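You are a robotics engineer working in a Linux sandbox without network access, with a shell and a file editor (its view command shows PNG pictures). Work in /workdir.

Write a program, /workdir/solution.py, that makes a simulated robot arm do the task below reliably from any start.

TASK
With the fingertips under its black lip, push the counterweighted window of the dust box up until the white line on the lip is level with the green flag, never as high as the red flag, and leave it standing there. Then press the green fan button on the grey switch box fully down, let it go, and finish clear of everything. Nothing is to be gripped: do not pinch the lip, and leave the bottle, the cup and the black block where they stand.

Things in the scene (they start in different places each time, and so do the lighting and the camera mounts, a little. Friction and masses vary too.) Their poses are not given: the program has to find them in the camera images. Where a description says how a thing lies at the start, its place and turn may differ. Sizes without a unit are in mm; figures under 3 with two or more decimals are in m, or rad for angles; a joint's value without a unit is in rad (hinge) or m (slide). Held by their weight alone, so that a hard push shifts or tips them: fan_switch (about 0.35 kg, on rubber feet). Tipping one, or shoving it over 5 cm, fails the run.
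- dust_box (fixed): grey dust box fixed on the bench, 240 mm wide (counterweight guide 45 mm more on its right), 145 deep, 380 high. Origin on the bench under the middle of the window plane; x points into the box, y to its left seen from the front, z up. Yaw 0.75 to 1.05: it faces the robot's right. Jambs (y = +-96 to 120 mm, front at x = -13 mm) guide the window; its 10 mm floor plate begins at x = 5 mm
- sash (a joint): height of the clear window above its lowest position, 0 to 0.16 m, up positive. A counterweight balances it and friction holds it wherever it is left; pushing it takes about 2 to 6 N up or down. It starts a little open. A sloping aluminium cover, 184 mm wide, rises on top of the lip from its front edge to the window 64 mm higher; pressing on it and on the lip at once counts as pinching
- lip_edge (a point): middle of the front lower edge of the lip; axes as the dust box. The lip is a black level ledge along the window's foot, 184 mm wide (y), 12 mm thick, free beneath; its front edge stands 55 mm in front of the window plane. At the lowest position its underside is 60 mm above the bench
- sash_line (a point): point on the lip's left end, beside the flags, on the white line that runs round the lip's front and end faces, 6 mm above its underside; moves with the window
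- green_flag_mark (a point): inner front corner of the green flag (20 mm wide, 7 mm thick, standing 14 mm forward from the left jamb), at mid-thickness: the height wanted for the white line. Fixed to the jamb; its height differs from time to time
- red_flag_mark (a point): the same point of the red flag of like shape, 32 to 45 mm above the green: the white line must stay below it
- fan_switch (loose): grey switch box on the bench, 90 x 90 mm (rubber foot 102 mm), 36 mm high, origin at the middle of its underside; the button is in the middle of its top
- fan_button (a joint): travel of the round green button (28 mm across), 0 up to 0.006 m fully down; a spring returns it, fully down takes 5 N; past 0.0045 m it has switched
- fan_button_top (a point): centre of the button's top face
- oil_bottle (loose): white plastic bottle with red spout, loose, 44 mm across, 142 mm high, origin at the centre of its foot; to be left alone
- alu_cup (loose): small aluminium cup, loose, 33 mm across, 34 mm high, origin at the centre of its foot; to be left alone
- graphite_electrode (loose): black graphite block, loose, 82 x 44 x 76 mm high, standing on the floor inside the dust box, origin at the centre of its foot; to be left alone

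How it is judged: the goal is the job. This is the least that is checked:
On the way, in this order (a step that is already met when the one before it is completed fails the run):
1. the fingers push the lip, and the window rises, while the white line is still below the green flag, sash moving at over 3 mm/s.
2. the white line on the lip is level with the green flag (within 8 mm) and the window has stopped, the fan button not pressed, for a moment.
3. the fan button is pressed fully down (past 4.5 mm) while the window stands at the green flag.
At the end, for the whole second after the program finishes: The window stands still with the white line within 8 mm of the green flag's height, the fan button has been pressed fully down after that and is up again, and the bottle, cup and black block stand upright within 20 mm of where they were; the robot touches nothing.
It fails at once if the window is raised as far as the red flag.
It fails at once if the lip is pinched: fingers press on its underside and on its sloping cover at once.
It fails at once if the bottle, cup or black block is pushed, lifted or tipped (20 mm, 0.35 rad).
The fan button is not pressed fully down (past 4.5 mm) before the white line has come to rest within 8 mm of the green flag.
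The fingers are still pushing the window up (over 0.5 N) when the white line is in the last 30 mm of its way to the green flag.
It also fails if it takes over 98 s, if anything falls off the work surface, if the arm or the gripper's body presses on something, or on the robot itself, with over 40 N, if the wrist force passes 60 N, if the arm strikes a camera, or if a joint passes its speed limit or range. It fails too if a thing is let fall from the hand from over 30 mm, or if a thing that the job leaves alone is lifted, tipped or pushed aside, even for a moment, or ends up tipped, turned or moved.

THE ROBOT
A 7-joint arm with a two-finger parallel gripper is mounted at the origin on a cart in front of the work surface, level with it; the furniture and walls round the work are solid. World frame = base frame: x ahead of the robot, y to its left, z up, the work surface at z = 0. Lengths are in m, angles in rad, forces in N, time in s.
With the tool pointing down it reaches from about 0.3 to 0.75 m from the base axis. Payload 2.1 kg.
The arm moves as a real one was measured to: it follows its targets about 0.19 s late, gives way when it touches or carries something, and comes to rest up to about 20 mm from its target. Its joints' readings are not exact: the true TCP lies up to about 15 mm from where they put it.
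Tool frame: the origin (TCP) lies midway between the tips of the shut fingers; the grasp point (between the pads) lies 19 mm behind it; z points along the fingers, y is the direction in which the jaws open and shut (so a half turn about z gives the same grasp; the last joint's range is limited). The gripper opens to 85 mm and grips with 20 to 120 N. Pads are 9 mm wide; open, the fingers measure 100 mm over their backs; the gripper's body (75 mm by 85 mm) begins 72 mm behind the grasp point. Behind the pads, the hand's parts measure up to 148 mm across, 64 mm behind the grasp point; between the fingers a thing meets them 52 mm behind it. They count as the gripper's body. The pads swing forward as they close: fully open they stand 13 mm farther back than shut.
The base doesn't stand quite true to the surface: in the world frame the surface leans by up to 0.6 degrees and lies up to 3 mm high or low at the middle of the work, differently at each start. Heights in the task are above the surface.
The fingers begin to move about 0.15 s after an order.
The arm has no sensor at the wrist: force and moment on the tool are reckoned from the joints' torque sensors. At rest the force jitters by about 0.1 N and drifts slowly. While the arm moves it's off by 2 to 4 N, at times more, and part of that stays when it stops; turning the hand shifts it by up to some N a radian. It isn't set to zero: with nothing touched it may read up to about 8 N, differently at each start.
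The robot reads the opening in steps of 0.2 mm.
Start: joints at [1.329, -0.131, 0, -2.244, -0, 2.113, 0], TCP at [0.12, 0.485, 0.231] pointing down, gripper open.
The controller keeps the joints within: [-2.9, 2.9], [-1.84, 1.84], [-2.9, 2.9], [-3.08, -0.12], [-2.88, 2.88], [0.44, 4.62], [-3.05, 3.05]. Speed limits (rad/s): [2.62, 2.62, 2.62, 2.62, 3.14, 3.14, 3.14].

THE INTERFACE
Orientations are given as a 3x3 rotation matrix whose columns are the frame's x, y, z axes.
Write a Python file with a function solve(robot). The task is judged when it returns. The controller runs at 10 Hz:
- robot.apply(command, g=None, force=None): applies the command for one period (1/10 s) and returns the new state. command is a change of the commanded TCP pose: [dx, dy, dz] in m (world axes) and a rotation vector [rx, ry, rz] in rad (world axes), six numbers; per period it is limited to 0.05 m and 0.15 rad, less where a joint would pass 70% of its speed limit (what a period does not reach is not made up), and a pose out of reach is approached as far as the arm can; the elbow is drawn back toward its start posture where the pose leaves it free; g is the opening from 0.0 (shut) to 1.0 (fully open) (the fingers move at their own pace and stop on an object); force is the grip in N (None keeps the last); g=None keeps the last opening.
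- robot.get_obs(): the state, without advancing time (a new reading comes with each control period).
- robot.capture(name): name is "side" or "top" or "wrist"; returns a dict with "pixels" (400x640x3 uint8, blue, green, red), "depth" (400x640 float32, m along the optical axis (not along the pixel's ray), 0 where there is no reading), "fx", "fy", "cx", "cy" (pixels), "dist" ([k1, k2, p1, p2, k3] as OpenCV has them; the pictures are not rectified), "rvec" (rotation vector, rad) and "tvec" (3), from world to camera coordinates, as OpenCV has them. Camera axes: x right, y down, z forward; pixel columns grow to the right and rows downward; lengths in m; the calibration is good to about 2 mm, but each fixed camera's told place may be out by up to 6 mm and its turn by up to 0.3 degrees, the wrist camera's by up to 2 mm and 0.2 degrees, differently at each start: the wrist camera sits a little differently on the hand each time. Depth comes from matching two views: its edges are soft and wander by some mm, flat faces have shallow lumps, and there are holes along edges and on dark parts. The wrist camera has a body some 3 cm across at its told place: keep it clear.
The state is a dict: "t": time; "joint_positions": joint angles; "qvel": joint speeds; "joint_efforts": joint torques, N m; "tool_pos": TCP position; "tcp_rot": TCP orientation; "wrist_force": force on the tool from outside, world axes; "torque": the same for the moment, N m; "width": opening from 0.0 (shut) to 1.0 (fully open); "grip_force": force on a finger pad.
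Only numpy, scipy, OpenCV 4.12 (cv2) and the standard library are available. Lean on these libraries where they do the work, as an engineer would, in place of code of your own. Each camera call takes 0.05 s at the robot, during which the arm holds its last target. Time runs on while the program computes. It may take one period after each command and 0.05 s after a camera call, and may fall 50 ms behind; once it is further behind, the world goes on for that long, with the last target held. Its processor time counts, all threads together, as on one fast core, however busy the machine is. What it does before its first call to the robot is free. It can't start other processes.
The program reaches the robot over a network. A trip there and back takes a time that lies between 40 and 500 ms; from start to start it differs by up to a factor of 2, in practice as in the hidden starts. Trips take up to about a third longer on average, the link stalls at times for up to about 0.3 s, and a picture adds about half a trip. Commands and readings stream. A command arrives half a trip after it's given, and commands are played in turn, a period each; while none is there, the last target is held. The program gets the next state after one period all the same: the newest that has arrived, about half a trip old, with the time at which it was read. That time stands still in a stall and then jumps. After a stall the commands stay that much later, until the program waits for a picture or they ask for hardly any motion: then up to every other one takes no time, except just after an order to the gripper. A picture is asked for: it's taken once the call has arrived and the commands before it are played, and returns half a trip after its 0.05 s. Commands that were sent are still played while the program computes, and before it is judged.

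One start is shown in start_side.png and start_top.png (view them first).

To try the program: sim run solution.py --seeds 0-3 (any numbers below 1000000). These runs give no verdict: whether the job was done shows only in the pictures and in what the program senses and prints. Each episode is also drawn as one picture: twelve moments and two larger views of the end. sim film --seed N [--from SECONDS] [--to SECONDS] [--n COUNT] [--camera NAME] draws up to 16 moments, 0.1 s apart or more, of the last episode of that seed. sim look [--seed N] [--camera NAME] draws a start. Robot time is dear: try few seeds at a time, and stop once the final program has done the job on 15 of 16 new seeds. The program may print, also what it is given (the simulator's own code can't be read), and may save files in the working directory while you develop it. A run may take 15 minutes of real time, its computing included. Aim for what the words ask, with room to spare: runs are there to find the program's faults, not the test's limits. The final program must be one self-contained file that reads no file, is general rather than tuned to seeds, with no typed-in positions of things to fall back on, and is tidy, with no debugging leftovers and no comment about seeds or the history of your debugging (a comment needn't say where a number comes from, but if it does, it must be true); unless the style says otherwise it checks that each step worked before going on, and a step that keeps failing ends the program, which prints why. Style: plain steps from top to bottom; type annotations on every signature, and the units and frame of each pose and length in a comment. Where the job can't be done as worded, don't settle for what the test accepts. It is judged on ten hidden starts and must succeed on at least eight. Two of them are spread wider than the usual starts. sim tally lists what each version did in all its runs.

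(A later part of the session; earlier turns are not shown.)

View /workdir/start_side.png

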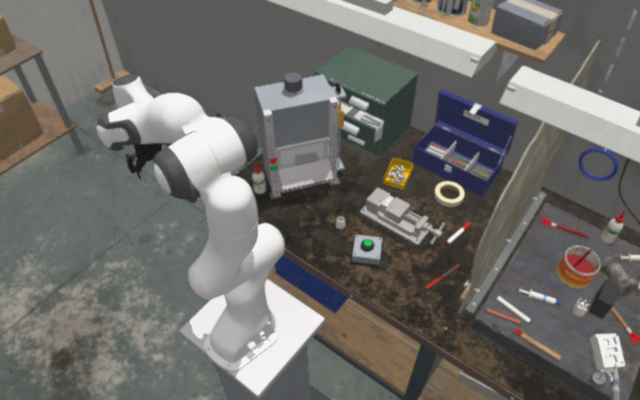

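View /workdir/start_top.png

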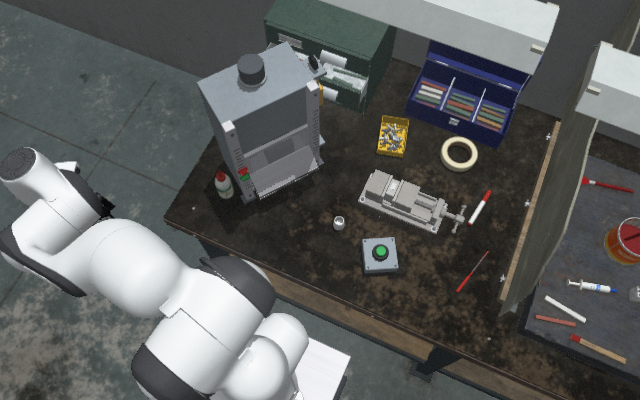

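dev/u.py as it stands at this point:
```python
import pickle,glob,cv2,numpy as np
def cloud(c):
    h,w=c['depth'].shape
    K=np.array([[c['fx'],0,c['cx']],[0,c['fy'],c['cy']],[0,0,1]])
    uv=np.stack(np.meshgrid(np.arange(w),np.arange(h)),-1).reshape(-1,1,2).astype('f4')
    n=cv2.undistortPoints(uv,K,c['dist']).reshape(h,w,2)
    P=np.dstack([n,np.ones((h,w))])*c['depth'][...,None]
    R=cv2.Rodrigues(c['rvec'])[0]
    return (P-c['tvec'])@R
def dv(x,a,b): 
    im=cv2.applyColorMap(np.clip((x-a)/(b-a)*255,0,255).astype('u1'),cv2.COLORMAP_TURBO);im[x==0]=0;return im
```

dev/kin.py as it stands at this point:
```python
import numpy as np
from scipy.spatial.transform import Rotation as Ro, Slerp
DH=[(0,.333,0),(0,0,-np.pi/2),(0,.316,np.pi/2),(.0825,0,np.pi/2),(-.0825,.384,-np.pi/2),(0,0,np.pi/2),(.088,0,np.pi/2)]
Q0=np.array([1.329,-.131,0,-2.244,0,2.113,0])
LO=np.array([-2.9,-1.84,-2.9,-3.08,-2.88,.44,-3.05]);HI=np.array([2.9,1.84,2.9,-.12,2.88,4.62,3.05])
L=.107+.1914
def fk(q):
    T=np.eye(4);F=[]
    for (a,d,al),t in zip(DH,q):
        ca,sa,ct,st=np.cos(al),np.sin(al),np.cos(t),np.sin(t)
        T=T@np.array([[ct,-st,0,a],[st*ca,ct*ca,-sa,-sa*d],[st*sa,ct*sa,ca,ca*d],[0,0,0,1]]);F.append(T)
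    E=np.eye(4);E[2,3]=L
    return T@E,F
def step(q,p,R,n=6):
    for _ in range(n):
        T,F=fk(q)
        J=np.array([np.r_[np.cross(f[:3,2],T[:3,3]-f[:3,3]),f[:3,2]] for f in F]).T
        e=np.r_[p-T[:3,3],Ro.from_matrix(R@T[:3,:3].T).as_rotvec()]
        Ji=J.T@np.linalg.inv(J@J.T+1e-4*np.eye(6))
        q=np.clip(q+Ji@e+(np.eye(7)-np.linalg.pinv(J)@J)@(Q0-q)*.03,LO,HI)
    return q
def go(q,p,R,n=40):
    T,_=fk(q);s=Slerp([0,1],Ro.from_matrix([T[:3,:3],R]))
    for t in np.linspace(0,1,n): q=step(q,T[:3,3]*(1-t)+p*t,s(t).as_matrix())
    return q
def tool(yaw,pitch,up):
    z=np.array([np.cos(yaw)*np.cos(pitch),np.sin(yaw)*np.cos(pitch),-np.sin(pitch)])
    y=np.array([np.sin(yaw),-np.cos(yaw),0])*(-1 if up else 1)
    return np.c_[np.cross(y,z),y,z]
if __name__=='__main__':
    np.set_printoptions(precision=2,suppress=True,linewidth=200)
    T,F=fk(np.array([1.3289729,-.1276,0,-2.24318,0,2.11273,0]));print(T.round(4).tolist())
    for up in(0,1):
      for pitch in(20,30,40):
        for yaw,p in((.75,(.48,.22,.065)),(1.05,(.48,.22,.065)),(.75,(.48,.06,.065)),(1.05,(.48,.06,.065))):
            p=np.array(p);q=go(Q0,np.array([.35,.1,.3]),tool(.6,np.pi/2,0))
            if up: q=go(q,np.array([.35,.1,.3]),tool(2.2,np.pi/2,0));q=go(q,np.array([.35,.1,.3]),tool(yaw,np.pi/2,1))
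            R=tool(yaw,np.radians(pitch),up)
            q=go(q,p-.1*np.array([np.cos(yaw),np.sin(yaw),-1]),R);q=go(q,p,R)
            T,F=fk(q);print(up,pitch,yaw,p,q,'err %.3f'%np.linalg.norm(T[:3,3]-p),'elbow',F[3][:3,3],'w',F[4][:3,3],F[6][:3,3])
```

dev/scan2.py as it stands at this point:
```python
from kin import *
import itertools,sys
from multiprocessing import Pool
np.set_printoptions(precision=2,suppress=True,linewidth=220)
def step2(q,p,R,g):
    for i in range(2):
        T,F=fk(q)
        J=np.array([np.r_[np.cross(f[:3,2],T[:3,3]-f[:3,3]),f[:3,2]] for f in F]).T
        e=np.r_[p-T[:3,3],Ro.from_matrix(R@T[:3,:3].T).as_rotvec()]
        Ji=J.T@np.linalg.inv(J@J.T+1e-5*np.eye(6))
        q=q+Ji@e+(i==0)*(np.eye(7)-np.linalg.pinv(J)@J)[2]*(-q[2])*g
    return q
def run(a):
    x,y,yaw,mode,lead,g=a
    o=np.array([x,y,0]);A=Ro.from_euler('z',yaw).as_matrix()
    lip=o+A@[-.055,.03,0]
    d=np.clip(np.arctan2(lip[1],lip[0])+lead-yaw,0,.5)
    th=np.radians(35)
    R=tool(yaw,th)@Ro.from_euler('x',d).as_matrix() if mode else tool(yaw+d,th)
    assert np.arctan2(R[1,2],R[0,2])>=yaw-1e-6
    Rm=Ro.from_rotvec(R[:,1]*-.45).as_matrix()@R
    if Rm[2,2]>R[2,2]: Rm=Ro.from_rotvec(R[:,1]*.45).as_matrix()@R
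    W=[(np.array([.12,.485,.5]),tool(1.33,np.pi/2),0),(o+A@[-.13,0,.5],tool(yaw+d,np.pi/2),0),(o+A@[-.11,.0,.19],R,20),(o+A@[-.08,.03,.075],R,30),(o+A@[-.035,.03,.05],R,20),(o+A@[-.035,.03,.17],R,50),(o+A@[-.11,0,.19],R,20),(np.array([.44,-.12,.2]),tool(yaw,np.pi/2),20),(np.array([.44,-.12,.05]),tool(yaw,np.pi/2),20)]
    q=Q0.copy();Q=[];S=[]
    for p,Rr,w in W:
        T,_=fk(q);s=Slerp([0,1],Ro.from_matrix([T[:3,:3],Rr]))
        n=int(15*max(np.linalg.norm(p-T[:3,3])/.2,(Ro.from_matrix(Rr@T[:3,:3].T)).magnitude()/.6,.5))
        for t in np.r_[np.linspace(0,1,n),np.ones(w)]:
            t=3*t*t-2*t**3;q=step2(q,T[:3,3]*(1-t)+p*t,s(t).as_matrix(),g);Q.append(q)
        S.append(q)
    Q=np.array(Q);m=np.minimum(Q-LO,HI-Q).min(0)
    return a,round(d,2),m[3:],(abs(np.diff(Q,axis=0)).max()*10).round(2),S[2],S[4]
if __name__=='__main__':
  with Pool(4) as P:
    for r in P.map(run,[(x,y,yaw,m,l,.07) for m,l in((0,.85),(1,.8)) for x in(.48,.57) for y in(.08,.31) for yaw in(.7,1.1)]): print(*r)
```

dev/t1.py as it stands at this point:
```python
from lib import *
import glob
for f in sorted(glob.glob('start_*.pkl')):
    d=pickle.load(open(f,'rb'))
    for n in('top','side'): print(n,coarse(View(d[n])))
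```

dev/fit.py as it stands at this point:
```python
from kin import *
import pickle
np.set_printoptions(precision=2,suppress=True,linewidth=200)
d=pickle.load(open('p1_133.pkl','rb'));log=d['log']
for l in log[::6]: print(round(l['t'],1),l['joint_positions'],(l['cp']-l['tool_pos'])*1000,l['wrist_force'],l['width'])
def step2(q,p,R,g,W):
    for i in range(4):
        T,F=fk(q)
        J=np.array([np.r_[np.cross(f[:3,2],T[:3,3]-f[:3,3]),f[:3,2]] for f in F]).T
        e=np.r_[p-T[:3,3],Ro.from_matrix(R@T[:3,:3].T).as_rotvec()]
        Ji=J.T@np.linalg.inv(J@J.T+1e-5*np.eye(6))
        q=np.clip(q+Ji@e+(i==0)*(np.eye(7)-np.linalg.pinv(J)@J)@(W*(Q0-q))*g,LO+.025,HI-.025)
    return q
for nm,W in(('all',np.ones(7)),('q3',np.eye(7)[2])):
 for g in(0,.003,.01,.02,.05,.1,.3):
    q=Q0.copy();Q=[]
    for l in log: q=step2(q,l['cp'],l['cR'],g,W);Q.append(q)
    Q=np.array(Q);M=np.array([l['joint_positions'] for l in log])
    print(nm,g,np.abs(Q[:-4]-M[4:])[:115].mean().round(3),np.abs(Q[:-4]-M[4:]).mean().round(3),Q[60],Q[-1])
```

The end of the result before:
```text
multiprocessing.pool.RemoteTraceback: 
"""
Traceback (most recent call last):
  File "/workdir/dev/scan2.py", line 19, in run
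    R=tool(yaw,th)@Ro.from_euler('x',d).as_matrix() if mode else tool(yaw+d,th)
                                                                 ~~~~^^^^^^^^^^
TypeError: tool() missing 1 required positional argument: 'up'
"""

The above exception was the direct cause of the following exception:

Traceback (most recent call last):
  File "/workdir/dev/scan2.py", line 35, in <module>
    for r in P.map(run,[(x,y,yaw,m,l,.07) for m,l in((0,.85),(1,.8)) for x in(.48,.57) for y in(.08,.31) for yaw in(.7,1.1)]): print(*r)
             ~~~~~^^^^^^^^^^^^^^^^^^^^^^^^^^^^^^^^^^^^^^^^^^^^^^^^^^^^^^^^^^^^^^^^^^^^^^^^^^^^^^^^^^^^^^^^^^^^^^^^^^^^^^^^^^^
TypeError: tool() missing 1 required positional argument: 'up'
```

```bash
cd /workdir/dev; sed -i 's/def tool(yaw,pitch,up)/def tool(yaw,pitch,up=0)/' kin.py; sed -i "s/from_euler('x',d)/from_euler('x',d)/" scan2.py; OMP_NUM_THREADS=1 python3 scan2.py
```

```text
(0.48, 0.08, 0.7, 0, 0.85, 0.07) 0.31 [0.13 1.5  0.88 0.47] 1.37 [ 0.56 -0.86 -1.19 -2.93  0.33  2.58 -1.77] [ 1.43 -0.91 -1.76 -2.77  1.08  3.06 -2.58]
(0.48, 0.08, 1.1, 0, 0.85, 0.07) 0.0 [0.29 1.63 0.9  0.62] 1.23 [ 0.71 -0.6  -1.25 -2.7   0.59  2.38 -2.04] [ 1.43 -0.8  -1.83 -2.73  0.83  2.88 -2.4 ]
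(0.48, 0.31, 0.7, 0, 0.85, 0.07) 0.5 [ 0.11  1.52 -1.11 -0.78] 1.16 [ 1.37 -0.86 -1.15 -2.95  0.77  3.1  -1.81] [ 2.05 -1.69 -1.7  -2.59  1.01  3.85 -2.66]
(0.48, 0.31, 1.1, 0, 0.85, 0.07) 0.32 [0.42 1.17 0.97 0.36] 1.26 [ 0.57 -0.19 -0.52 -2.63  1.23  2.23 -2.29] [ 0.29  0.28 -0.02 -2.49  1.71  2.28 -2.69]
(0.57, 0.08, 0.7, 0, 0.85, 0.07) 0.28 [0.42 1.16 0.94 0.37] 1.18 [ 0.46 -0.22 -0.83 -2.62  1.18  2.29 -2.27] [-0.11  0.29 -0.06 -2.48  1.71  2.27 -2.68]
(0.57, 0.08, 1.1, 0, 0.85, 0.07) 0.0 [0.53 1.38 0.95 0.41] 1.14 [-0.15  0.04 -0.3  -2.39  1.16  2.02 -2.32] [-0.24  0.34  0.   -2.4   1.5   2.22 -2.64]
(0.57, 0.31, 0.7, 0, 0.85, 0.07) 0.5 [0.44 0.95 0.96 0.43] 1.7 [ 0.53 -0.11 -0.34 -2.57  1.52  2.41 -2.27] [ 0.35  0.38 -0.02 -2.32  1.92  2.4  -2.62]
(0.57, 0.31, 1.1, 0, 0.85, 0.07) 0.24 [0.53 1.2  0.94 0.48] 1.26 [ 0.24  0.04 -0.19 -2.4   1.33  2.19 -2.27] [ 0.23  0.41  0.01 -2.27  1.68  2.32 -2.57]
(0.48, 0.08, 0.7, 1, 0.8, 0.07) 0.26 [0.15 1.48 0.89 0.62] 1.33 [ 0.55 -0.83 -1.17 -2.92  0.43  2.56 -1.69] [ 1.43 -0.91 -1.77 -2.76  1.1   3.03 -2.43]
(0.48, 0.08, 1.1, 1, 0.8, 0.07) 0.0 [0.29 1.63 0.9  0.62] 1.23 [ 0.71 -0.6  -1.25 -2.7   0.59  2.38 -2.04] [ 1.43 -0.8  -1.83 -2.73  0.83  2.88 -2.4 ]
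(0.48, 0.31, 0.7, 1, 0.8, 0.07) 0.5 [ 0.19  0.82 -0.85 -0.41] 1.46 [ 1.29 -0.69 -1.12 -2.85  1.18  2.8  -1.93] [ 2.13 -1.11 -1.85 -2.4   1.99  3.15 -3.1 ]
(0.48, 0.31, 1.1, 1, 0.8, 0.07) 0.27 [0.44 1.17 0.97 0.53] 1.18 [ 0.48 -0.16 -0.45 -2.63  1.26  2.18 -2.14] [ 0.27  0.29 -0.02 -2.49  1.71  2.25 -2.52]
(0.57, 0.08, 0.7, 1, 0.8, 0.07) 0.23 [0.43 1.15 0.94 0.51] 1.14 [ 0.29 -0.18 -0.68 -2.62  1.23  2.23 -2.15] [-0.14  0.29 -0.04 -2.48  1.72  2.26 -2.54]
(0.57, 0.08, 1.1, 1, 0.8, 0.07) 0.0 [0.53 1.38 0.95 0.41] 1.14 [-0.15  0.04 -0.3  -2.39  1.16  2.02 -2.32] [-0.24  0.34  0.   -2.4   1.5   2.22 -2.64]
(0.57, 0.31, 0.7, 1, 0.8, 0.07) 0.5 [0.5  1.04 0.96 0.7 ] 1.3 [ 0.36 -0.04 -0.25 -2.54  1.52  2.22 -2.05] [ 0.27  0.43 -0.01 -2.29  1.84  2.26 -2.35]
(0.57, 0.31, 1.1, 1, 0.8, 0.07) 0.19 [0.53 1.18 0.94 0.59] 1.17 [ 0.23  0.04 -0.18 -2.41  1.35  2.19 -2.15] [ 0.23  0.42  0.01 -2.27  1.7   2.31 -2.46]
```

```bash
cd /workdir/dev; python3 - <<'E'
from u import *
d=pickle.load(open(sorted(glob.glob('start_*.pkl'))[0],'rb'))
for n in('side','top'):
    P=cloud(d[n])[d[n]['depth']>0]
    for lo,hi in((.45,.6),(.6,.8),(.8,1.2)):
        k=(P[:,2]>lo)&(P[:,2]<hi)&(P[:,0]>.25)&(P[:,1]>-.4)&(P[:,1]<.3)
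        if k.any(): print(n,lo,k.sum(),np.percentile(P[k],[1,50,99],axis=0).round(2).tolist())
    k=(P[:,2]>.15)&(P[:,0]>.2)&(P[:,0]<.7)&(P[:,1]<-.2);print('partition',np.percentile(P[k],[1,50,99],axis=0).round(2).tolist())
    k=(abs(P[:,0]-.6)<.06)&(P[:,1]<0)&(P[:,1]>-.25);print('vice',np.percentile(P[k,2],99))
E
python3 - <<'E'
s=open('/workdir/dev/scan2.py').read()
s=s.replace("(o+A@[-.13,0,.5],tool(yaw+d,np.pi/2),0),(o+A@[-.11,.0,.19],R,20)","(pol(b,.5),tool(b+.5,np.pi/2),0),(pol(b-.55,.45),tool(yaw+d,np.pi/2),15),(o+A@[-.11,.0,.19],R,20)")
s=s.replace("    th=np","    b=np.arctan2(y,x);pol=lambda b,z:np.array([.52*np.cos(b),.52*np.sin(b),z])\n    th=np")
s=s.replace("S[2],S[4]","S[2],S[3],S[5]").replace("((0,.85),(1,.8))","((1,.8),(1,1.0))").replace("yaw,0,.5)","yaw,0,.55)")
open('/workdir/dev/scan2.py','w').write(s)
E
OMP_NUM_THREADS=1 python3 scan2.py
```

```text
side 0.45 4964 [[0.84, -0.4, 0.46], [1.06, -0.22, 0.54], [1.22, 0.18, 0.6]]
side 0.6 8106 [[0.63, -0.4, 0.6], [0.69, -0.13, 0.65], [1.21, 0.28, 0.7]]
partition [[0.46, -0.69, 0.17], [0.64, -0.48, 0.62], [0.7, -0.21, 0.66]]
vice 0.6524197821875997
top 0.45 462 [[0.63, -0.39, 0.46], [1.0, -0.33, 0.54], [1.06, 0.18, 0.6]]
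top 0.6 12560 [[0.62, -0.39, 0.61], [0.66, -0.16, 0.67], [0.76, 0.11, 0.68]]
partition [[0.43, -0.47, 0.16], [0.64, -0.4, 0.62], [0.7, -0.2, 0.68]]
vice 0.6735379345692705
(0.48, 0.08, 0.7, 1, 0.8, 0.07) 0.26 [0.23 1.19 0.96 0.41] 0.92 [-0.09 -0.1  -0.27 -1.64 -0.03  1.54 -1.32] [-0.33 -0.37 -0.21 -2.83  1.14  2.09 -2.17] [-0.26  0.15  0.02 -2.72  1.69  2.22 -2.64]
(0.48, 0.08, 1.1, 1, 0.8, 0.07) 0.0 [0.35 1.36 0.96 0.29] 0.84 [-0.09 -0.1  -0.27 -1.64 -0.03  1.54 -1.46] [-0.38 -0.18 -0.18 -2.64  1.08  2.01 -2.37] [-0.32  0.18  0.02 -2.65  1.52  2.2  -2.76]
(0.48, 0.31, 0.7, 1, 0.8, 0.07) 0.55 [0.3  0.98 0.96 0.6 ] 1.02 [ 0.27 -0.1  -0.23 -1.64 -0.02  1.54 -1.21] [ 0.24 -0.26 -0.13 -2.78  1.5   2.2  -2.07] [ 0.28  0.31  0.01 -2.52  1.9   2.21 -2.45]
(0.48, 0.31, 1.1, 1, 0.8, 0.07) 0.27 [0.45 1.17 0.96 0.53] 0.91 [ 0.28 -0.1  -0.23 -1.64 -0.02  1.54 -1.33] [ 0.15 -0.15 -0.12 -2.62  1.29  2.14 -2.16] [ 0.23  0.29  0.02 -2.49  1.71  2.26 -2.52]
(0.57, 0.08, 0.7, 1, 0.8, 0.07) 0.23 [0.46 1.17 0.96 0.51] 0.93 [-0.11 -0.1  -0.28 -1.64 -0.03  1.54 -1.32] [-0.27 -0.14 -0.13 -2.61  1.29  2.15 -2.17] [-0.19  0.29  0.02 -2.48  1.71  2.27 -2.54]
(0.57, 0.08, 1.1, 1, 0.8, 0.07) 0.0 [0.53 1.38 0.96 0.41] 0.85 [-0.11 -0.1  -0.28 -1.64 -0.03  1.54 -1.49] [-0.34  0.03 -0.1  -2.39  1.16  2.03 -2.32] [-0.26  0.34  0.02 -2.4   1.5   2.22 -2.64]
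(0.57, 0.31, 0.7, 1, 0.8, 0.07) 0.55 [0.53 1.12 0.96 0.73] 0.96 [ 0.21 -0.1  -0.24 -1.64 -0.02  1.54 -1.28] [ 0.14 -0.01 -0.07 -2.51  1.47  2.15 -2.04] [ 0.22  0.46  0.01 -2.26  1.76  2.23 -2.31]
(0.57, 0.31, 1.1, 1, 0.8, 0.07) 0.19 [0.53 1.18 0.96 0.59] 0.95 [ 0.21 -0.1  -0.24 -1.64 -0.02  1.54 -1.32] [ 0.12  0.04 -0.07 -2.41  1.35  2.19 -2.15] [ 0.22  0.42  0.02 -2.27  1.7   2.32 -2.46]
(0.48, 0.08, 0.7, 1, 1.0, 0.07) 0.46 [0.4  1.48 0.96 0.56] 0.79 [-0.09 -0.1  -0.28 -1.64 -0.03  1.54 -1.52] [-0.44 -0.16 -0.15 -2.65  1.03  1.87 -2.17] [-0.34  0.26  0.02 -2.58  1.4   2.09 -2.49]
(0.48, 0.08, 1.1, 1, 1.0, 0.07) 0.0 [0.35 1.37 0.96 0.29] 0.84 [-0.09 -0.1  -0.27 -1.64 -0.03  1.54 -1.47] [-0.38 -0.18 -0.18 -2.63  1.07  2.   -2.37] [-0.32  0.18  0.02 -2.65  1.51  2.2  -2.76]
(0.48, 0.31, 0.7, 1, 1.0, 0.07) 0.55 [0.3  0.98 0.96 0.6 ] 1.02 [ 0.27 -0.1  -0.23 -1.64 -0.02  1.54 -1.21] [ 0.24 -0.26 -0.13 -2.78  1.5   2.2  -2.07] [ 0.28  0.31  0.01 -2.52  1.9   2.21 -2.45]
(0.48, 0.31, 1.1, 1, 1.0, 0.07) 0.47 [0.53 1.46 0.96 0.68] 0.77 [ 0.28 -0.1  -0.24 -1.64 -0.02  1.54 -1.53] [ 0.05  0.01 -0.09 -2.45  1.13  1.91 -2.12] [ 0.15  0.4   0.02 -2.35  1.42  2.1  -2.37]
(0.57, 0.08, 0.7, 1, 1.0, 0.07) 0.43 [0.53 1.46 0.96 0.67] 0.76 [-0.11 -0.11 -0.28 -1.64 -0.03  1.54 -1.52] [-0.37  0.02 -0.09 -2.44  1.13  1.92 -2.12] [-0.27  0.4   0.02 -2.34  1.42  2.12 -2.38]
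(0.57, 0.08, 1.1, 1, 1.0, 0.07) 0.0 [0.53 1.38 0.96 0.41] 0.85 [-0.11 -0.1  -0.28 -1.64 -0.03  1.54 -1.49] [-0.34  0.03 -0.1  -2.39  1.16  2.03 -2.32] [-0.26  0.34  0.02 -2.4   1.5   2.22 -2.64]
(0.57, 0.31, 0.7, 1, 1.0, 0.07) 0.55 [0.53 1.12 0.96 0.73] 0.96 [ 0.21 -0.1  -0.24 -1.64 -0.02  1.54 -1.28] [ 0.14 -0.01 -0.07 -2.51  1.47  2.15 -2.04] [ 0.22  0.46  0.01 -2.26  1.76  2.23 -2.31]
(0.57, 0.31, 1.1, 1, 1.0, 0.07) 0.39 [0.53 1.47 0.96 0.76] 0.76 [ 0.21 -0.1  -0.25 -1.64 -0.03  1.54 -1.52] [ 0.03  0.17 -0.05 -2.23  1.17  1.96 -2.07] [ 0.14  0.51  0.02 -2.13  1.41  2.14 -2.29]
```

```bash
cd /workdir/dev; sed -i 's/\.52\*np/.47*np/g; s/((1,.8),(1,1.0))/((1,.9),)/; s/pol(b-.55,.45)/pol(b-.6,.40)/; s/pol(b,.5)/pol(b-.2,.47)/; s/\[.12,.485,.5\]/[.2,.43,.47]/; s/for m,l in/for g in (.04,.1) for m,l in/; s/l,.07)/l,g)/' scan2.py;  OMP_NUM_THREADS=1 python3 scan2.py
```

```text
(0.48, 0.08, 0.7, 1, 0.9, 0.04) 0.36 [0.3  1.32 1.03 0.49] 0.89 [ 0.32 -0.36 -0.62 -1.96 -0.21  1.66 -1.32] [ 0.16 -0.35 -0.72 -2.76  0.96  2.12 -2.09] [-0.13  0.21 -0.15 -2.65  1.55  2.13 -2.56]
(0.48, 0.08, 1.1, 1, 0.9, 0.04) 0.0 [0.35 1.34 1.03 0.29] 0.85 [ 0.32 -0.36 -0.63 -1.96 -0.21  1.66 -1.35] [ 0.25 -0.26 -0.79 -2.65  0.97  2.13 -2.3 ] [-0.13  0.18 -0.17 -2.65  1.53  2.17 -2.76]
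(0.48, 0.31, 0.7, 1, 0.9, 0.04) 0.55 [0.29 0.97 1.05 0.61] 1.09 [ 0.52 -0.32 -0.46 -1.96 -0.14  1.67 -1.15] [ 0.61 -0.29 -0.49 -2.78  1.45  2.3  -2.06] [ 0.39  0.31 -0.11 -2.52  1.91  2.18 -2.44]
(0.48, 0.31, 1.1, 1, 0.9, 0.04) 0.37 [0.53 1.31 1.05 0.61] 0.92 [ 0.55 -0.33 -0.49 -1.96 -0.15  1.67 -1.37] [ 0.38 -0.07 -0.39 -2.54  1.19  2.04 -2.13] [ 0.26  0.34 -0.05 -2.42  1.57  2.16 -2.44]
(0.57, 0.08, 0.7, 1, 0.9, 0.04) 0.33 [0.53 1.29 1.02 0.59] 0.99 [ 0.31 -0.37 -0.63 -1.96 -0.21  1.66 -1.31] [ 0.12 -0.07 -0.55 -2.53  1.19  2.06 -2.14] [-0.12  0.34 -0.1  -2.42  1.58  2.16 -2.46]
(0.57, 0.08, 1.1, 1, 0.9, 0.04) 0.0 [0.53 1.35 1.02 0.41] 1.14 [ 0.32 -0.37 -0.64 -1.96 -0.22  1.66 -1.37] [ 0.09  0.04 -0.54 -2.39  1.17  2.02 -2.33] [-0.15  0.34 -0.09 -2.4   1.52  2.19 -2.64]
(0.57, 0.31, 0.7, 1, 0.9, 0.04) 0.55 [0.53 1.1  1.05 0.74] 1.14 [ 0.49 -0.33 -0.49 -1.96 -0.15  1.67 -1.22] [ 0.41 -0.01 -0.33 -2.51  1.47  2.15 -2.04] [ 0.29  0.46 -0.06 -2.26  1.78  2.2  -2.31]
(0.57, 0.31, 1.1, 1, 0.9, 0.04) 0.29 [0.53 1.31 1.05 0.68] 1.03 [ 0.5  -0.33 -0.51 -1.96 -0.16  1.67 -1.35] [ 0.31  0.11 -0.31 -2.32  1.27  2.06 -2.11] [ 0.23  0.46 -0.04 -2.21  1.56  2.21 -2.37]
(0.48, 0.08, 0.7, 1, 0.9, 0.1) 0.36 [0.32 1.35 1.03 0.49] 0.85 [-0.14 -0.29 -0.25 -1.96 -0.07  1.68 -1.43] [-0.46 -0.26 -0.11 -2.74  1.09  1.96 -2.18] [-0.31  0.21  0.02 -2.65  1.53  2.16 -2.56]
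(0.48, 0.08, 1.1, 1, 0.9, 0.1) 0.0 [0.35 1.36 1.03 0.29] 0.89 [-0.13 -0.29 -0.26 -1.96 -0.07  1.68 -1.47] [-0.44 -0.18 -0.12 -2.64  1.08  2.   -2.38] [-0.32  0.18  0.02 -2.65  1.52  2.2  -2.76]
(0.48, 0.31, 0.7, 1, 0.9, 0.1) 0.55 [0.3  0.98 1.06 0.59] 1.02 [ 0.22 -0.29 -0.21 -1.97 -0.06  1.68 -1.22] [ 0.19 -0.26 -0.08 -2.78  1.5   2.19 -2.07] [ 0.27  0.31  0.01 -2.52  1.9   2.21 -2.45]
(0.48, 0.31, 1.1, 1, 0.9, 0.1) 0.37 [0.53 1.33 1.06 0.61] 0.85 [ 0.23 -0.29 -0.22 -1.97 -0.06  1.68 -1.44] [ 0.05 -0.07 -0.06 -2.54  1.21  2.02 -2.14] [ 0.19  0.34  0.02 -2.42  1.55  2.18 -2.44]
(0.57, 0.08, 0.7, 1, 0.9, 0.1) 0.33 [0.53 1.32 1.03 0.59] 0.85 [-0.16 -0.29 -0.26 -1.96 -0.07  1.68 -1.43] [-0.37 -0.06 -0.07 -2.53  1.21  2.03 -2.15] [-0.23  0.34  0.02 -2.42  1.56  2.2  -2.46]
(0.57, 0.08, 1.1, 1, 0.9, 0.1) 0.0 [0.53 1.38 1.03 0.41] 0.92 [-0.15 -0.29 -0.26 -1.96 -0.08  1.68 -1.5 ] [-0.38  0.03 -0.07 -2.39  1.16  2.03 -2.32] [-0.26  0.34  0.02 -2.4   1.5   2.22 -2.64]
(0.57, 0.31, 0.7, 1, 0.9, 0.1) 0.55 [0.53 1.12 1.05 0.73] 1.0 [ 0.16 -0.29 -0.22 -1.97 -0.06  1.68 -1.3 ] [ 0.12 -0.01 -0.04 -2.51  1.47  2.15 -2.04] [ 0.23  0.46  0.01 -2.26  1.76  2.22 -2.31]
(0.57, 0.31, 1.1, 1, 0.9, 0.1) 0.29 [0.53 1.33 1.05 0.68] 0.89 [ 0.17 -0.29 -0.23 -1.97 -0.07  1.68 -1.43] [ 0.05  0.1  -0.04 -2.33  1.25  2.08 -2.11] [ 0.18  0.46  0.01 -2.21  1.55  2.23 -2.37]
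```

```bash
cd /workdir; cat > solution.py <<'E'
"""Push the dust box's window up to the green flag, then press the fan button.

Units are m, rad, N and s throughout.
World frame: the robot's base; x ahead, y to the left, z up.
Box frame: origin under the middle of the window plane; x into the box, y to its left, z up.
    Its heights are world heights.
Tool frame: origin at the shut fingertips, z along the fingers; the camera is on the -x side.

The gripper stays shut, so it cannot pinch. It reaches under the lip nose down, with the wrist
camera hanging beneath it, where that sees the white line almost level.
"""
from dataclasses import dataclass
from typing import Any

import cv2
import numpy as np
from scipy import ndimage
from scipy.spatial.transform import Rotation

UP = np.array([0.0, 0.0, 1.0])  # world or box frame
PERIOD = 0.1  # s

# The things (m, box frame).
LIP_X = -0.055  # front face of the lip
LIP_HALF_WIDTH = 0.092
LINE_HEIGHT = 0.006  # white line above the lip's underside, and below the cover's foot
COVER_SLOPE = 64 / 55  # rise per run
FLAG_X = -0.016  # face of the flags' mounting plates
FLAG_Y = 0.107  # middle of the flags
BUTTON_RADIUS = 0.014
BUTTON_TRAVEL = 0.006

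# The shut fingers a little behind their tips (m, tool frame).
FINGER_HALF_THICKNESS = 0.007  # along x
FINGER_HALF_WIDTH = 0.010  # along y

# How the job is done.
SWING_RADIUS = 0.47  # m from the base axis; keeps the wrist short of the bench lamp
SWING_HEIGHT = 0.47  # m, world z; above the box and its chimney
PITCH = 0.61  # rad, fingers below level; keeps hand and camera above the cup and switch box
PUSH_Y = 0.015  # m, box frame: where along the lip the fingers push
PUSH_DEPTH = 0.018  # m, how far the fingertips reach in behind the lip's front edge
CLEARANCE = 0.008  # m, between fingers and lip on the way in and out
LEVEL_AIM = 0.0015  # m, pushing ends when the line is this near the flag
LEVEL_GOOD = 0.004  # m, a line further below the flag than this is pushed again
LEVEL_LIMIT = 0.007  # m, with a line further off than this the fan is not switched on
PRESS_FORCE = 11.0  # N, the button's 5 N plus room for the error of the force reading
FORCE_LIMIT = 30.0  # N, more than this at the wrist stops the program
TRIES = 3


class StepFailed(Exception):
    """A step did not work; the message says why."""


@dataclass
class Box:
    """Pose of the box frame."""

    origin: np.ndarray  # m, world frame, z = 0
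    yaw: float  # rad, about world z

    def to_world(self, points: Any) -> np.ndarray:
        """Points in m, from the box frame to the world frame."""
        return np.asarray(points) @ Rotation.from_euler("z", self.yaw).as_matrix().T + self.origin

    def to_box(self, points: np.ndarray) -> np.ndarray:
        """Points in m, from the world frame to the box frame."""
        return (points - self.origin) @ Rotation.from_euler("z", self.yaw).as_matrix()


@dataclass
class Window:
    """What one wrist picture tells of the window."""

    box: Box
    line_z: float  # m, world height of the white line
    flag_z: float  # m, world height of the green flag


class View:
    """One camera picture with its geometry."""

    def __init__(self, shot: dict) -> None:
        self.bgr = shot["pixels"]
        self.depth = shot["depth"]  # m along the optical axis
        self.matrix = np.array([[shot["fx"], 0, shot["cx"]], [0, shot["fy"], shot["cy"]], [0, 0, 1]])
        self.dist = np.asarray(shot["dist"], float)
        self.rvec = np.asarray(shot["rvec"], float)  # rad, world to camera
        self.tvec = np.asarray(shot["tvec"], float)  # m, world to camera
        self.rot = cv2.Rodrigues(self.rvec)[0]
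        self.eye = -self.rot.T @ self.tvec  # m, world frame
        hue, sat, val = cv2.split(cv2.cvtColor(self.bgr, cv2.COLOR_BGR2HSV))
        self.green = (hue >= 52) & (hue <= 82) & (sat > 100) & (val > 35)
        self.red = ((hue <= 8) | (hue >= 171)) & (sat > 130) & (val > 45)

    def points(self, mask: np.ndarray) -> np.ndarray:
        """Points (m, world frame) of the masked pixels that have a depth."""
        rows, cols = np.nonzero(mask & (self.depth > 0))
        if len(rows) == 0:
            return np.zeros((0, 3))
        flat = cv2.undistortPoints(np.c_[cols, rows].astype(float)[:, None], self.matrix, self.dist)
        rays = np.c_[flat[:, 0], np.ones(len(rows))] @ self.rot
        return self.eye + rays * self.depth[rows, cols, None]

    def cloud(self) -> np.ndarray:
        """Points (m, world frame) of every other row and column."""
        mask = np.zeros(self.depth.shape, bool)
        mask[::2, ::2] = True
        return self.points(mask)

    def blobs(self, mask: np.ndarray) -> list[np.ndarray]:
        """Points (m, world frame) of each connected patch of the mask, the largest first."""
        _, labels, stats, _ = cv2.connectedComponentsWithStats(mask.astype(np.uint8))
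        areas = stats[1:, cv2.CC_STAT_AREA]
        patches = [self.points(labels == i + 1) for i in np.argsort(-areas)[:30] if areas[i] >= 8]
        return [patch for patch in patches if len(patch) >= 4]

    def rectify(self, image: np.ndarray, box: Box, x: float, ys: np.ndarray, zs: np.ndarray) -> np.ndarray:
        """Resample an image on the upright plane at x: rows are zs, columns ys (m, box frame)."""
        grid_y, grid_z = np.meshgrid(ys, zs)
        grid = box.to_world(np.c_[np.full(grid_y.size, x), grid_y.ravel(), grid_z.ravel()])
        pixels = cv2.projectPoints(grid, self.rvec, self.tvec, self.matrix, self.dist)[0]
        pixels = pixels.reshape(*grid_y.shape, 2).astype(np.float32)
        return cv2.remap(image.astype(np.float32), pixels, None, cv2.INTER_LINEAR)


class Arm:
    """Smooth motion of the TCP, with the gripper shut."""

    def __init__(self, robot: Any) -> None:
        self.robot = robot
        self.state = robot.get_obs()
        self.goal_pos = self.pos  # m, world frame: where the TCP is meant to be
        self.goal_rot = self.rot  # tool frame in the world frame
        self.idle_force = self.force  # N, world frame: the reading with nothing touched

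    @property
    def pos(self) -> np.ndarray:
        """Measured TCP position (m, world frame)."""
        return np.array(self.state["tool_pos"])

    @property
    def rot(self) -> Rotation:
        """Measured tool frame in the world frame."""
        return Rotation.from_matrix(self.state["tcp_rot"])

    @property
    def force(self) -> np.ndarray:
        """Force on the tool as read (N, world frame)."""
        return np.array(self.state["wrist_force"])

    def hold(self, seconds: float) -> None:
        """Keep the present target."""
        for _ in range(round(seconds / PERIOD)):
            self.state = self.robot.apply(np.zeros(6), 0.0)

    def glide(self, shift: np.ndarray, turn: np.ndarray, speed: float) -> None:
        """Ease the target through a shift (m) and a turn (rad), world axes; top speed in m/s."""
        seconds = 1.5 * max(np.linalg.norm(shift) / speed, np.linalg.norm(turn) / 0.7)
        phase = np.linspace(0, 1, max(2, int(np.ceil(seconds / PERIOD))) + 1)
        for share in np.diff(3 * phase**2 - 2 * phase**3):
            self.state = self.robot.apply(np.r_[shift, turn] * share, 0.0)
            if np.linalg.norm(self.force - self.idle_force) > FORCE_LIMIT:
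                raise StepFailed(f"the hand ran into something near {self.pos.round(3)}")

    def move(self, pos: np.ndarray, rot: Rotation, speed: float) -> None:
        """Move straight to a pose (m, world frame) without waiting; top speed in m/s."""
        self.glide(pos - self.goal_pos, (rot * self.goal_rot.inv()).as_rotvec(), speed)
        self.goal_pos, self.goal_rot = pos, rot

    def look(self) -> View:
        """Come to rest and take a wrist picture; it also waits out the commands under way."""
        self.hold(0.7)
        view = View(self.robot.capture("wrist"))
        self.state = self.robot.get_obs()
        return view

    def reach(self, pos: np.ndarray, rot: Rotation, speed: float, tolerance: float) -> View:
        """Move to a pose (m, world frame), trim it to the tolerance (m), and take a picture."""
        self.move(pos, rot, speed)
        view = self.look()
        for _ in range(TRIES):
            miss = pos - self.pos
            if np.linalg.norm(miss) < tolerance:
                break
            self.glide(miss, (rot * self.rot.inv()).as_rotvec(), speed)
            view = self.look()
        if np.linalg.norm(pos - self.pos) > tolerance + 0.004:
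            raise StepFailed(f"the arm stays at {self.pos.round(3)} instead of {pos.round(3)}")
        return view


def attitude(heading: float, pitch: float) -> Rotation:
    """Tool frame in the world frame: fingers along heading, pitch below level (rad), jaws level."""
    return Rotation.from_euler("ZYX", [heading, pitch - np.pi / 2, np.pi])


def locate_things(view: View) -> tuple[Box, float, np.ndarray]:
    """From a fixed camera, roughly: the box, the flag's height, the button's top (m, world frame)."""
    greens = [(np.median(patch, axis=0), patch) for patch in view.blobs(view.green)]
    greens = [(middle, patch) for middle, patch in greens if np.linalg.norm(middle[:2]) < 0.8]
    reds = [np.median(patch, axis=0) for patch in view.blobs(view.red)]

    # The green flag has the red one just above it; the button is the largest green thing low down.
    flags = [green for green, _ in greens for red in reds
             if 0.08 < green[2] < 0.26 and 0.015 < red[2] - green[2] < 0.07
             and np.linalg.norm((red - green)[:2]) < 0.025]
    buttons = [green for green, patch in greens if 0.02 < green[2] < 0.08 and len(patch) > 25]
    if not flags or not buttons:
        raise StepFailed("the flags and the fan button are not both in sight")

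    # The panel above the window gives the yaw, starting from the middle of its stated range.
    cloud = view.cloud()
    upper = cloud[(cloud[:, 2] > 0.27) & (cloud[:, 2] < 0.35)]
    box = Box(flags[0] * [1, 1, 0], 0.9)
    for band in (0.07, 0.03, 0.015):  # m
        x, y, _ = box.to_box(upper).T
        panel = (y < -0.03) & (y > -0.18) & (np.abs(x - 0.03) < 0.08)
        if panel.sum() < 50:
            raise StepFailed("the front of the dust box is not in sight")
        panel &= np.abs(x - np.median(x[panel])) < band
        box.yaw -= np.arctan(np.polyfit(y[panel], x[panel], 1)[0])
    return Box(box.to_world([-FLAG_X, -FLAG_Y, 0]), box.yaw), flags[0][2], buttons[0]


def fit_cover(view: View, box: Box) -> tuple[Box, float, float]:
    """The box with its yaw put right, and the cover's plane z = slope * x + offset (m, box frame)."""
    cloud = view.cloud()
    x, y, z = box.to_box(cloud).T
    near = (np.abs(y) < 0.065) & (x > LIP_X - 0.025) & (x < 0.01) & (z > 0.05)
    x, y, z = x[near], y[near], z[near]
    misfit = z - COVER_SLOPE * x
    counts, edges = np.histogram(misfit, np.arange(0, 0.4, 0.004))
    misfit -= edges[np.argmax(ndimage.uniform_filter1d(counts.astype(float), 3))] + 0.002
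    terms = np.c_[x, y, np.ones(len(x))]
    for band in (0.008, 0.004, 0.002, 0.002):  # m
        on_cover = np.abs(misfit) < band
        if on_cover.sum() < 300:
            raise StepFailed("the lip's cover is not in sight")
        plane = np.linalg.lstsq(terms[on_cover], z[on_cover], rcond=None)[0]
        misfit = z - terms @ plane
    slope = np.hypot(plane[0], plane[1])
    if abs(slope - COVER_SLOPE) > 0.25:
        raise StepFailed("what should be the lip's cover has another slope")
    return Box(box.origin, box.yaw + np.arctan2(plane[1], plane[0])), slope, plane[2]


def trace_line(view: View, box: Box, low: float, high: float) -> np.ndarray:
    """Points (y, z) of the white line on the lip's front plane, between two heights (m, box frame)."""
    step = 0.0005  # m
    ys = np.arange(-LIP_HALF_WIDTH + 0.006, LIP_HALF_WIDTH - 0.004, 0.003)
    zs = np.arange(low, high, step)
    grey = view.rectify(cv2.cvtColor(view.bgr, cv2.COLOR_BGR2GRAY), box, LIP_X, ys, zs)
    grey = ndimage.uniform_filter1d(grey, 5, axis=0)

    # The line is bright, with black 4 mm above it and 4 mm below it.
    side = round(0.004 / step)
    middle, flank = grey[side:-side], np.maximum(grey[:-2 * side], grey[2 * side:])
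    contrast = np.clip((middle - flank) / (middle + flank + 20), 0, None)
    zs = zs[side:-side]
    peak = np.argmax(ndimage.uniform_filter1d((contrast**2).sum(axis=1), 5))
    contrast[np.abs(zs - zs[peak]) > 0.004] = 0
    seen = contrast.max(axis=0) > 0.2
    if seen.sum() < 5:
        raise StepFailed("the white line is not in sight")
    return np.c_[ys[seen], zs @ contrast[:, seen] / contrast[:, seen].sum(axis=0)]


def measure_flag(view: View, box: Box, rough_z: float) -> tuple[float, float]:
    """Outer edge y and middle height z of the green flag (m, box frame), near height rough_z."""
    step = 0.0005  # m
    ys = FLAG_Y + np.arange(-0.035, 0.035, step)
    zs = rough_z + np.arange(-0.035, 0.035, step)
    green = view.rectify(view.green, box, FLAG_X, ys, zs) > 0.5

    # The bottle's label is green too, but lies well behind the jamb.
    depth = view.rectify(view.depth, box, FLAG_X, ys, zs)
    expected = (view.rot @ box.to_world([FLAG_X, FLAG_Y, rough_z]) + view.tvec)[2]
    labels, count = ndimage.label(green)
    patches = [labels == i for i in range(1, count + 1)]
    patches = [patch for patch in patches if np.median(depth[patch]) < expected + 0.035]
    if not patches:
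        raise StepFailed("the green flag is not in sight")
    flag = max(patches, key=np.sum)

    # Only columns that show the plate's whole height count: the lip may hide a part of it.
    heights = flag.sum(axis=0) * step
    whole = heights > 0.88 * heights.max()
    if not 0.012 < heights.max() < 0.024:
        raise StepFailed("the green flag is not seen whole")
    return ys[whole].max(), zs[np.nonzero(flag[:, whole])[0]].mean()


def measure_window(view: View, box: Box, rough_flag_z: float) -> Window:
    """Refine the box's pose and measure line and flag in one picture; rough_flag_z in m, world."""
    box, slope, offset = fit_cover(view, box)
    foot_z = slope * LIP_X + offset
    line = trace_line(view, box, foot_z - 0.05, foot_z + 0.04)
    tilt, seen_z = np.polyfit(line[:, 0], line[:, 1], 1)

    # The line lies where its line of sight passes just under the cover's plane.
    eye_x, _, eye_z = box.to_box(view.eye)
    sight = (seen_z - eye_z) / (LIP_X - eye_x)
    line_x = (eye_z - sight * eye_x - offset + LINE_HEIGHT) / (slope - sight)
    line_z = eye_z + sight * (line_x - eye_x) + tilt * LIP_HALF_WIDTH
    box = Box(box.to_world([line_x - LIP_X, 0, 0]), box.yaw)

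    outer_y, flag_z = measure_flag(view, box, rough_flag_z)
    box = Box(box.to_world([0, outer_y - 0.120, 0]), box.yaw)
    return Window(box, line_z, flag_z)


def measure_button(view: View, rough: np.ndarray) -> np.ndarray:
    """Centre of the button's top face near a rough place (both m, world frame)."""
    for patch in view.blobs(view.green):
        if len(patch) > 300 and np.linalg.norm(np.median(patch, axis=0) - rough) < 0.04:
            top = patch[np.abs(patch[:, 2] - np.percentile(patch[:, 2], 70)) < 0.002]
            centre, radius = cv2.minEnclosingCircle(top[:, :2].astype(np.float32))
            if abs(radius - BUTTON_RADIUS) < 0.004:
                return np.r_[centre, np.median(top[:, 2])]
    raise StepFailed("the fan button is not in sight of the wrist camera")


def hand_skew(box: Box) -> float:
    """Angle (rad) by which the hand points left of the box's x axis, to keep the elbow unfolded."""
    lip = box.to_world([LIP_X, 0, 0])  # m, world frame
    return float(np.clip(np.arctan2(lip[1], lip[0]) + 0.9 - box.yaw, 0.0, 0.45))


def survey(robot: Any) -> tuple[Box, float, np.ndarray]:
    """Find the box, the flag's height and the button (m, world frame) with a fixed camera."""
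    for camera in ("top", "side", "top"):
        try:
            return locate_things(View(robot.capture(camera)))
        except StepFailed as failure:
            reason = failure
    raise reason


def swing_to_front(arm: Arm, box: Box) -> None:
    """Carry the hand, pointing down, over the box to the free side in front of it."""
    bearing = np.arctan2(box.origin[1], box.origin[0])  # rad, about the base axis
    start = np.arctan2(arm.pos[1], arm.pos[0])
    heading = box.yaw + hand_skew(box)
    for angle, height in ((start - 0.15, SWING_HEIGHT), (bearing, SWING_HEIGHT), (bearing - 0.6, 0.40)):
        place = np.array([SWING_RADIUS * np.cos(angle), SWING_RADIUS * np.sin(angle), height])  # m, world
        arm.move(place, attitude(heading, np.pi / 2), 0.3)
    arm.hold(1.0)  # lets the elbow come back upright before the wrist is bent


def inspect_window(arm: Arm, box: Box, flag_z: float) -> Window:
    """Stand back from the lip and measure the window; flag_z is in m, world frame."""
    skew = hand_skew(box)
    place = box.to_world([LIP_X - 0.055, 0.15 * np.sin(skew), flag_z + 0.01])  # m, world frame
    view = arm.reach(place, attitude(box.yaw + skew, PITCH), 0.2, 0.008)
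    for _ in range(TRIES):
        try:
            return measure_window(view, box, flag_z)
        except StepFailed as failure:
            reason = failure
        view = arm.reach(arm.goal_pos + 0.012 * UP, arm.goal_rot, 0.1, 0.008)
    raise reason


def push_window(arm: Arm, window: Window) -> None:
    """Slip the fingertips under the lip, push it up to the flag, and draw them out again."""
    box, skew, rot = window.box, hand_skew(window.box), arm.goal_rot
    along = rot.apply([0, 0, 1])  # world frame: the way the fingers point

    # Height of the white line above the TCP (m) while the lip rests on the fingers.
    run = PUSH_DEPTH / np.cos(skew) + FINGER_HALF_WIDTH * np.tan(skew)
    carry = run * np.tan(PITCH) + FINGER_HALF_THICKNESS / np.cos(PITCH) + LINE_HEIGHT

    # Come down in front of the lip, then go in along the fingers.
    under = box.to_world([LIP_X + PUSH_DEPTH, PUSH_Y, window.line_z - carry - CLEARANCE])  # m, world
    arm.reach(under - 0.05 * along, rot, 0.12, 0.003)
    arm.reach(under, rot, 0.05, 0.003)

    # Push most of the way, then close in on the flag by sight.
    rise = CLEARANCE + window.flag_z - window.line_z - 0.010  # m
    for _ in range(6):
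        arm.move(arm.goal_pos + max(rise, 0.0) * UP, rot, 0.04)
        view = arm.look()
        expected_z = max(arm.pos[2] + carry, window.line_z)
        line = trace_line(view, box, expected_z - 0.02, expected_z + 0.02)
        rise = window.flag_z - np.median(line[:, 1])
        if rise < LEVEL_AIM:
            break

    # Sink away from the lip before backing out.
    arm.move(arm.goal_pos - (CLEARANCE + 0.008) * UP, rot, 0.05)
    arm.move(arm.goal_pos - 0.06 * along * [1, 1, 0], rot, 0.08)


def raise_window(arm: Arm, box: Box, flag_z: float) -> Window:
    """Push until the white line is seen to stand at the flag; flag_z is in m, world frame."""
    window = inspect_window(arm, box, flag_z)
    for _ in range(TRIES):
        push_window(arm, window)
        window = inspect_window(arm, window.box, window.flag_z)
        if window.flag_z - window.line_z < LEVEL_GOOD:
            break
    miss = window.line_z - window.flag_z  # m
    if abs(miss) > LEVEL_LIMIT:
        raise StepFailed(f"the white line stands {1000 * miss:+.1f} mm from the green flag")
    print(f"The white line stands {1000 * miss:+.1f} mm from the green flag.")
    return window


def press_button(arm: Arm, box: Box, button: np.ndarray) -> None:
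    """Press the button (roughly placed, m, world frame) to its stop and rise clear of it."""
    rot = attitude(box.yaw, np.pi / 2)
    arm.move(button + 0.13 * UP, rot, 0.2)
    for _ in range(TRIES):
        top = measure_button(arm.reach(button + 0.08 * UP, rot, 0.15, 0.008), button)
        arm.reach(top + 0.012 * UP, rot, 0.1, 0.002)
        free_force = arm.force[2]  # N

        # Step down until the force is well beyond what the button's spring can give.
        step = 0.012 + BUTTON_TRAVEL  # m
        for _ in range(8):
            arm.move(arm.goal_pos - step * UP, rot, 0.03)
            arm.look()
            force, depth = arm.force[2] - free_force, top[2] - arm.pos[2]  # N, m
            if force > PRESS_FORCE:
                break
            step = 0.004

        arm.move(top + 0.08 * UP, rot, 0.1)
        released = measure_button(arm.look(), top)
        if force > PRESS_FORCE and abs(released[2] - top[2]) < 0.003:
            print(f"The fan button went {1000 * depth:.1f} mm down under {force:.1f} N and is up again.")
            return
    raise StepFailed("the fan button did not go fully down and come up again")


def solve(robot: Any) -> None:
    """Do the job, or print why it was given up."""
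    try:
        box, flag_z, button = survey(robot)
        arm = Arm(robot)
        swing_to_front(arm, box)
        window = raise_window(arm, box, flag_z)
        press_button(arm, window.box, button)
    except StepFailed as failure:
        print(f"Stopped: {failure}.")
E
cat > dev/wrap.py <<'E'

_solve=solve
def solve(robot):
    import pickle,time
    log=[];pics=[]
    class P:
        def get_obs(s): return robot.get_obs()
        def apply(s,c,g=None,force=None):
            o=robot.apply(c,g,force);log.append(dict(o,cmd=np.array(c)));return o
        def capture(s,n):
            c=robot.capture(n);pics.append((n,c,robot.get_obs(),len(log)));return c
    G=globals()
    def spy(n,f):
        g=G[n]
        def h(*a):
            try: r=g(*a)
            except StepFailed as e: print('  !',n,e);raise
            print('  %.1f'%robot.get_obs()['t'],'#%d'%(len(pics)-1),n,f(r));return r
        G[n]=h
    np.set_printoptions(precision=4,suppress=True,linewidth=200)
    spy('locate_things',lambda r:r)
    spy('measure_window',lambda r:'%s yaw %.3f line %.4f flag %.4f'%(r.box.origin,r.box.yaw,r.line_z,r.flag_z))
    spy('trace_line',lambda r:'n %d y %.3f..%.3f z %.4f tcp %s F %s'%(len(r),r[0,0],r[-1,0],np.median(r[:,1]),robot.get_obs()['tool_pos'],robot.get_obs()['wrist_force'].round(1)))
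    spy('measure_button',lambda r:r)
    try: _solve(P())
    finally:
        Q=np.array([l['joint_positions'] for l in log] or [np.zeros(7)])
        print('margin',np.minimum(Q-[-2.9,-1.84,-2.9,-3.08,-2.88,.44,-3.05],[2.9,1.84,2.9,-.12,2.88,4.62,3.05]-Q).min(0).round(2),'q3',abs(Q[:,2]).max().round(2))
        n='/workdir/dev/logs/%d.pkl'%(time.time_ns()//10**6%10**8);print(n);pickle.dump((log,pics),open(n,'wb'))
E
mkdir -p dev/logs; cd dev; cat > t2.py <<'E'
import sys;sys.path.insert(0,'..')
from solution import *
import pickle,glob,lib,time
print(abs(attitude(.8,.6).as_matrix()-lib.tool(.8,.6)).max())
for f in sorted(glob.glob('start_*.pkl')):
    d=pickle.load(open(f,'rb'))
    for n in('top','side'): print(n,locate_things(View(d[n])))
d=pickle.load(open('p1_133.pkl','rb'));b,fz,bt=locate_things(View(d['top']))
for c,o in d['pics'][3:]:
    t=time.time()
    try: print(measure_window(View(c),b,fz),time.time()-t)
    except StepFailed as e: print(e)
E
python3 t2.py
```

```text
1.1102230246251565e-16
top (Box(origin=array([0.49683367, 0.1968322 , 0.        ]), yaw=np.float64(0.7570725673855938)), np.float64(0.16227062254904334), array([ 0.43176316, -0.068261  ,  0.05877397]))
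side (Box(origin=array([0.50745719, 0.21506926, 0.        ]), yaw=np.float64(0.7210128951799264)), np.float64(0.13289774754071693), array([ 0.42777028, -0.06207787,  0.04027917]))
top (Box(origin=array([0.5416801 , 0.26718305, 0.        ]), yaw=np.float64(0.7927183829031123)), np.float64(0.13040975926801157), array([ 0.4459927 , -0.2020088 ,  0.06197121]))
side (Box(origin=array([0.55189033, 0.2860459 , 0.        ]), yaw=np.float64(0.7684892938942454)), np.float64(0.12489306466764483), array([ 0.45160845, -0.19239891,  0.04786355]))
top (Box(origin=array([0.52563019, 0.12474755, 0.        ]), yaw=np.float64(0.9435135505799351)), np.float64(0.15032732805265803), array([ 0.44563035, -0.1014412 ,  0.04696087]))
side (Box(origin=array([0.52446595, 0.12235297, 0.        ]), yaw=np.float64(0.9285762542203247)), np.float64(0.15200191611540625), array([ 0.44277651, -0.10311035,  0.05130606]))
top (Box(origin=array([0.53913381, 0.13174269, 0.        ]), yaw=np.float64(1.0570811246298422)), np.float64(0.16386275266251737), array([ 0.46406282, -0.12303963,  0.0525785 ]))
side (Box(origin=array([0.53966009, 0.11215768, 0.        ]), yaw=np.float64(1.0353126707505909)), np.float64(0.17218997295482552), array([ 0.46756052, -0.13777929,  0.05174434]))
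top (Box(origin=array([0.53628515, 0.12782403, 0.        ]), yaw=np.float64(0.7409890907652347)), np.float64(0.15909542980415659), array([ 0.43679538, -0.20123488,  0.04459531]))
side (Box(origin=array([0.53925468, 0.13775416, 0.        ]), yaw=np.float64(0.7340469339501192)), np.float64(0.1559344896535938), array([ 0.44123253, -0.19946326,  0.045549  ]))
top (Box(origin=array([0.53766831, 0.20769395, 0.        ]), yaw=np.float64(0.8242837498505291)), np.float64(0.13896960035139871), array([ 0.43999001, -0.0635836 ,  0.04762565]))
side (Box(origin=array([0.54516916, 0.21298306, 0.        ]), yaw=np.float64(0.8236591017834978)), np.float64(0.14601045887203523), array([ 0.43800308, -0.06204639,  0.05546839]))
Window(box=Box(origin=array([0.5507533 , 0.12652594, 0.        ]), yaw=np.float64(0.7496677146113221)), line_z=np.float64(0.08125006617152968), flag_z=np.float64(0.1726848250657881)) 0.04534649848937988
Window(box=Box(origin=array([0.54897922, 0.1255434 , 0.        ]), yaw=np.float64(0.7477382894935146)), line_z=np.float64(0.07792584498222732), flag_z=np.float64(0.16909876515795402)) 0.0373072624206543
the green flag is not in sight
```

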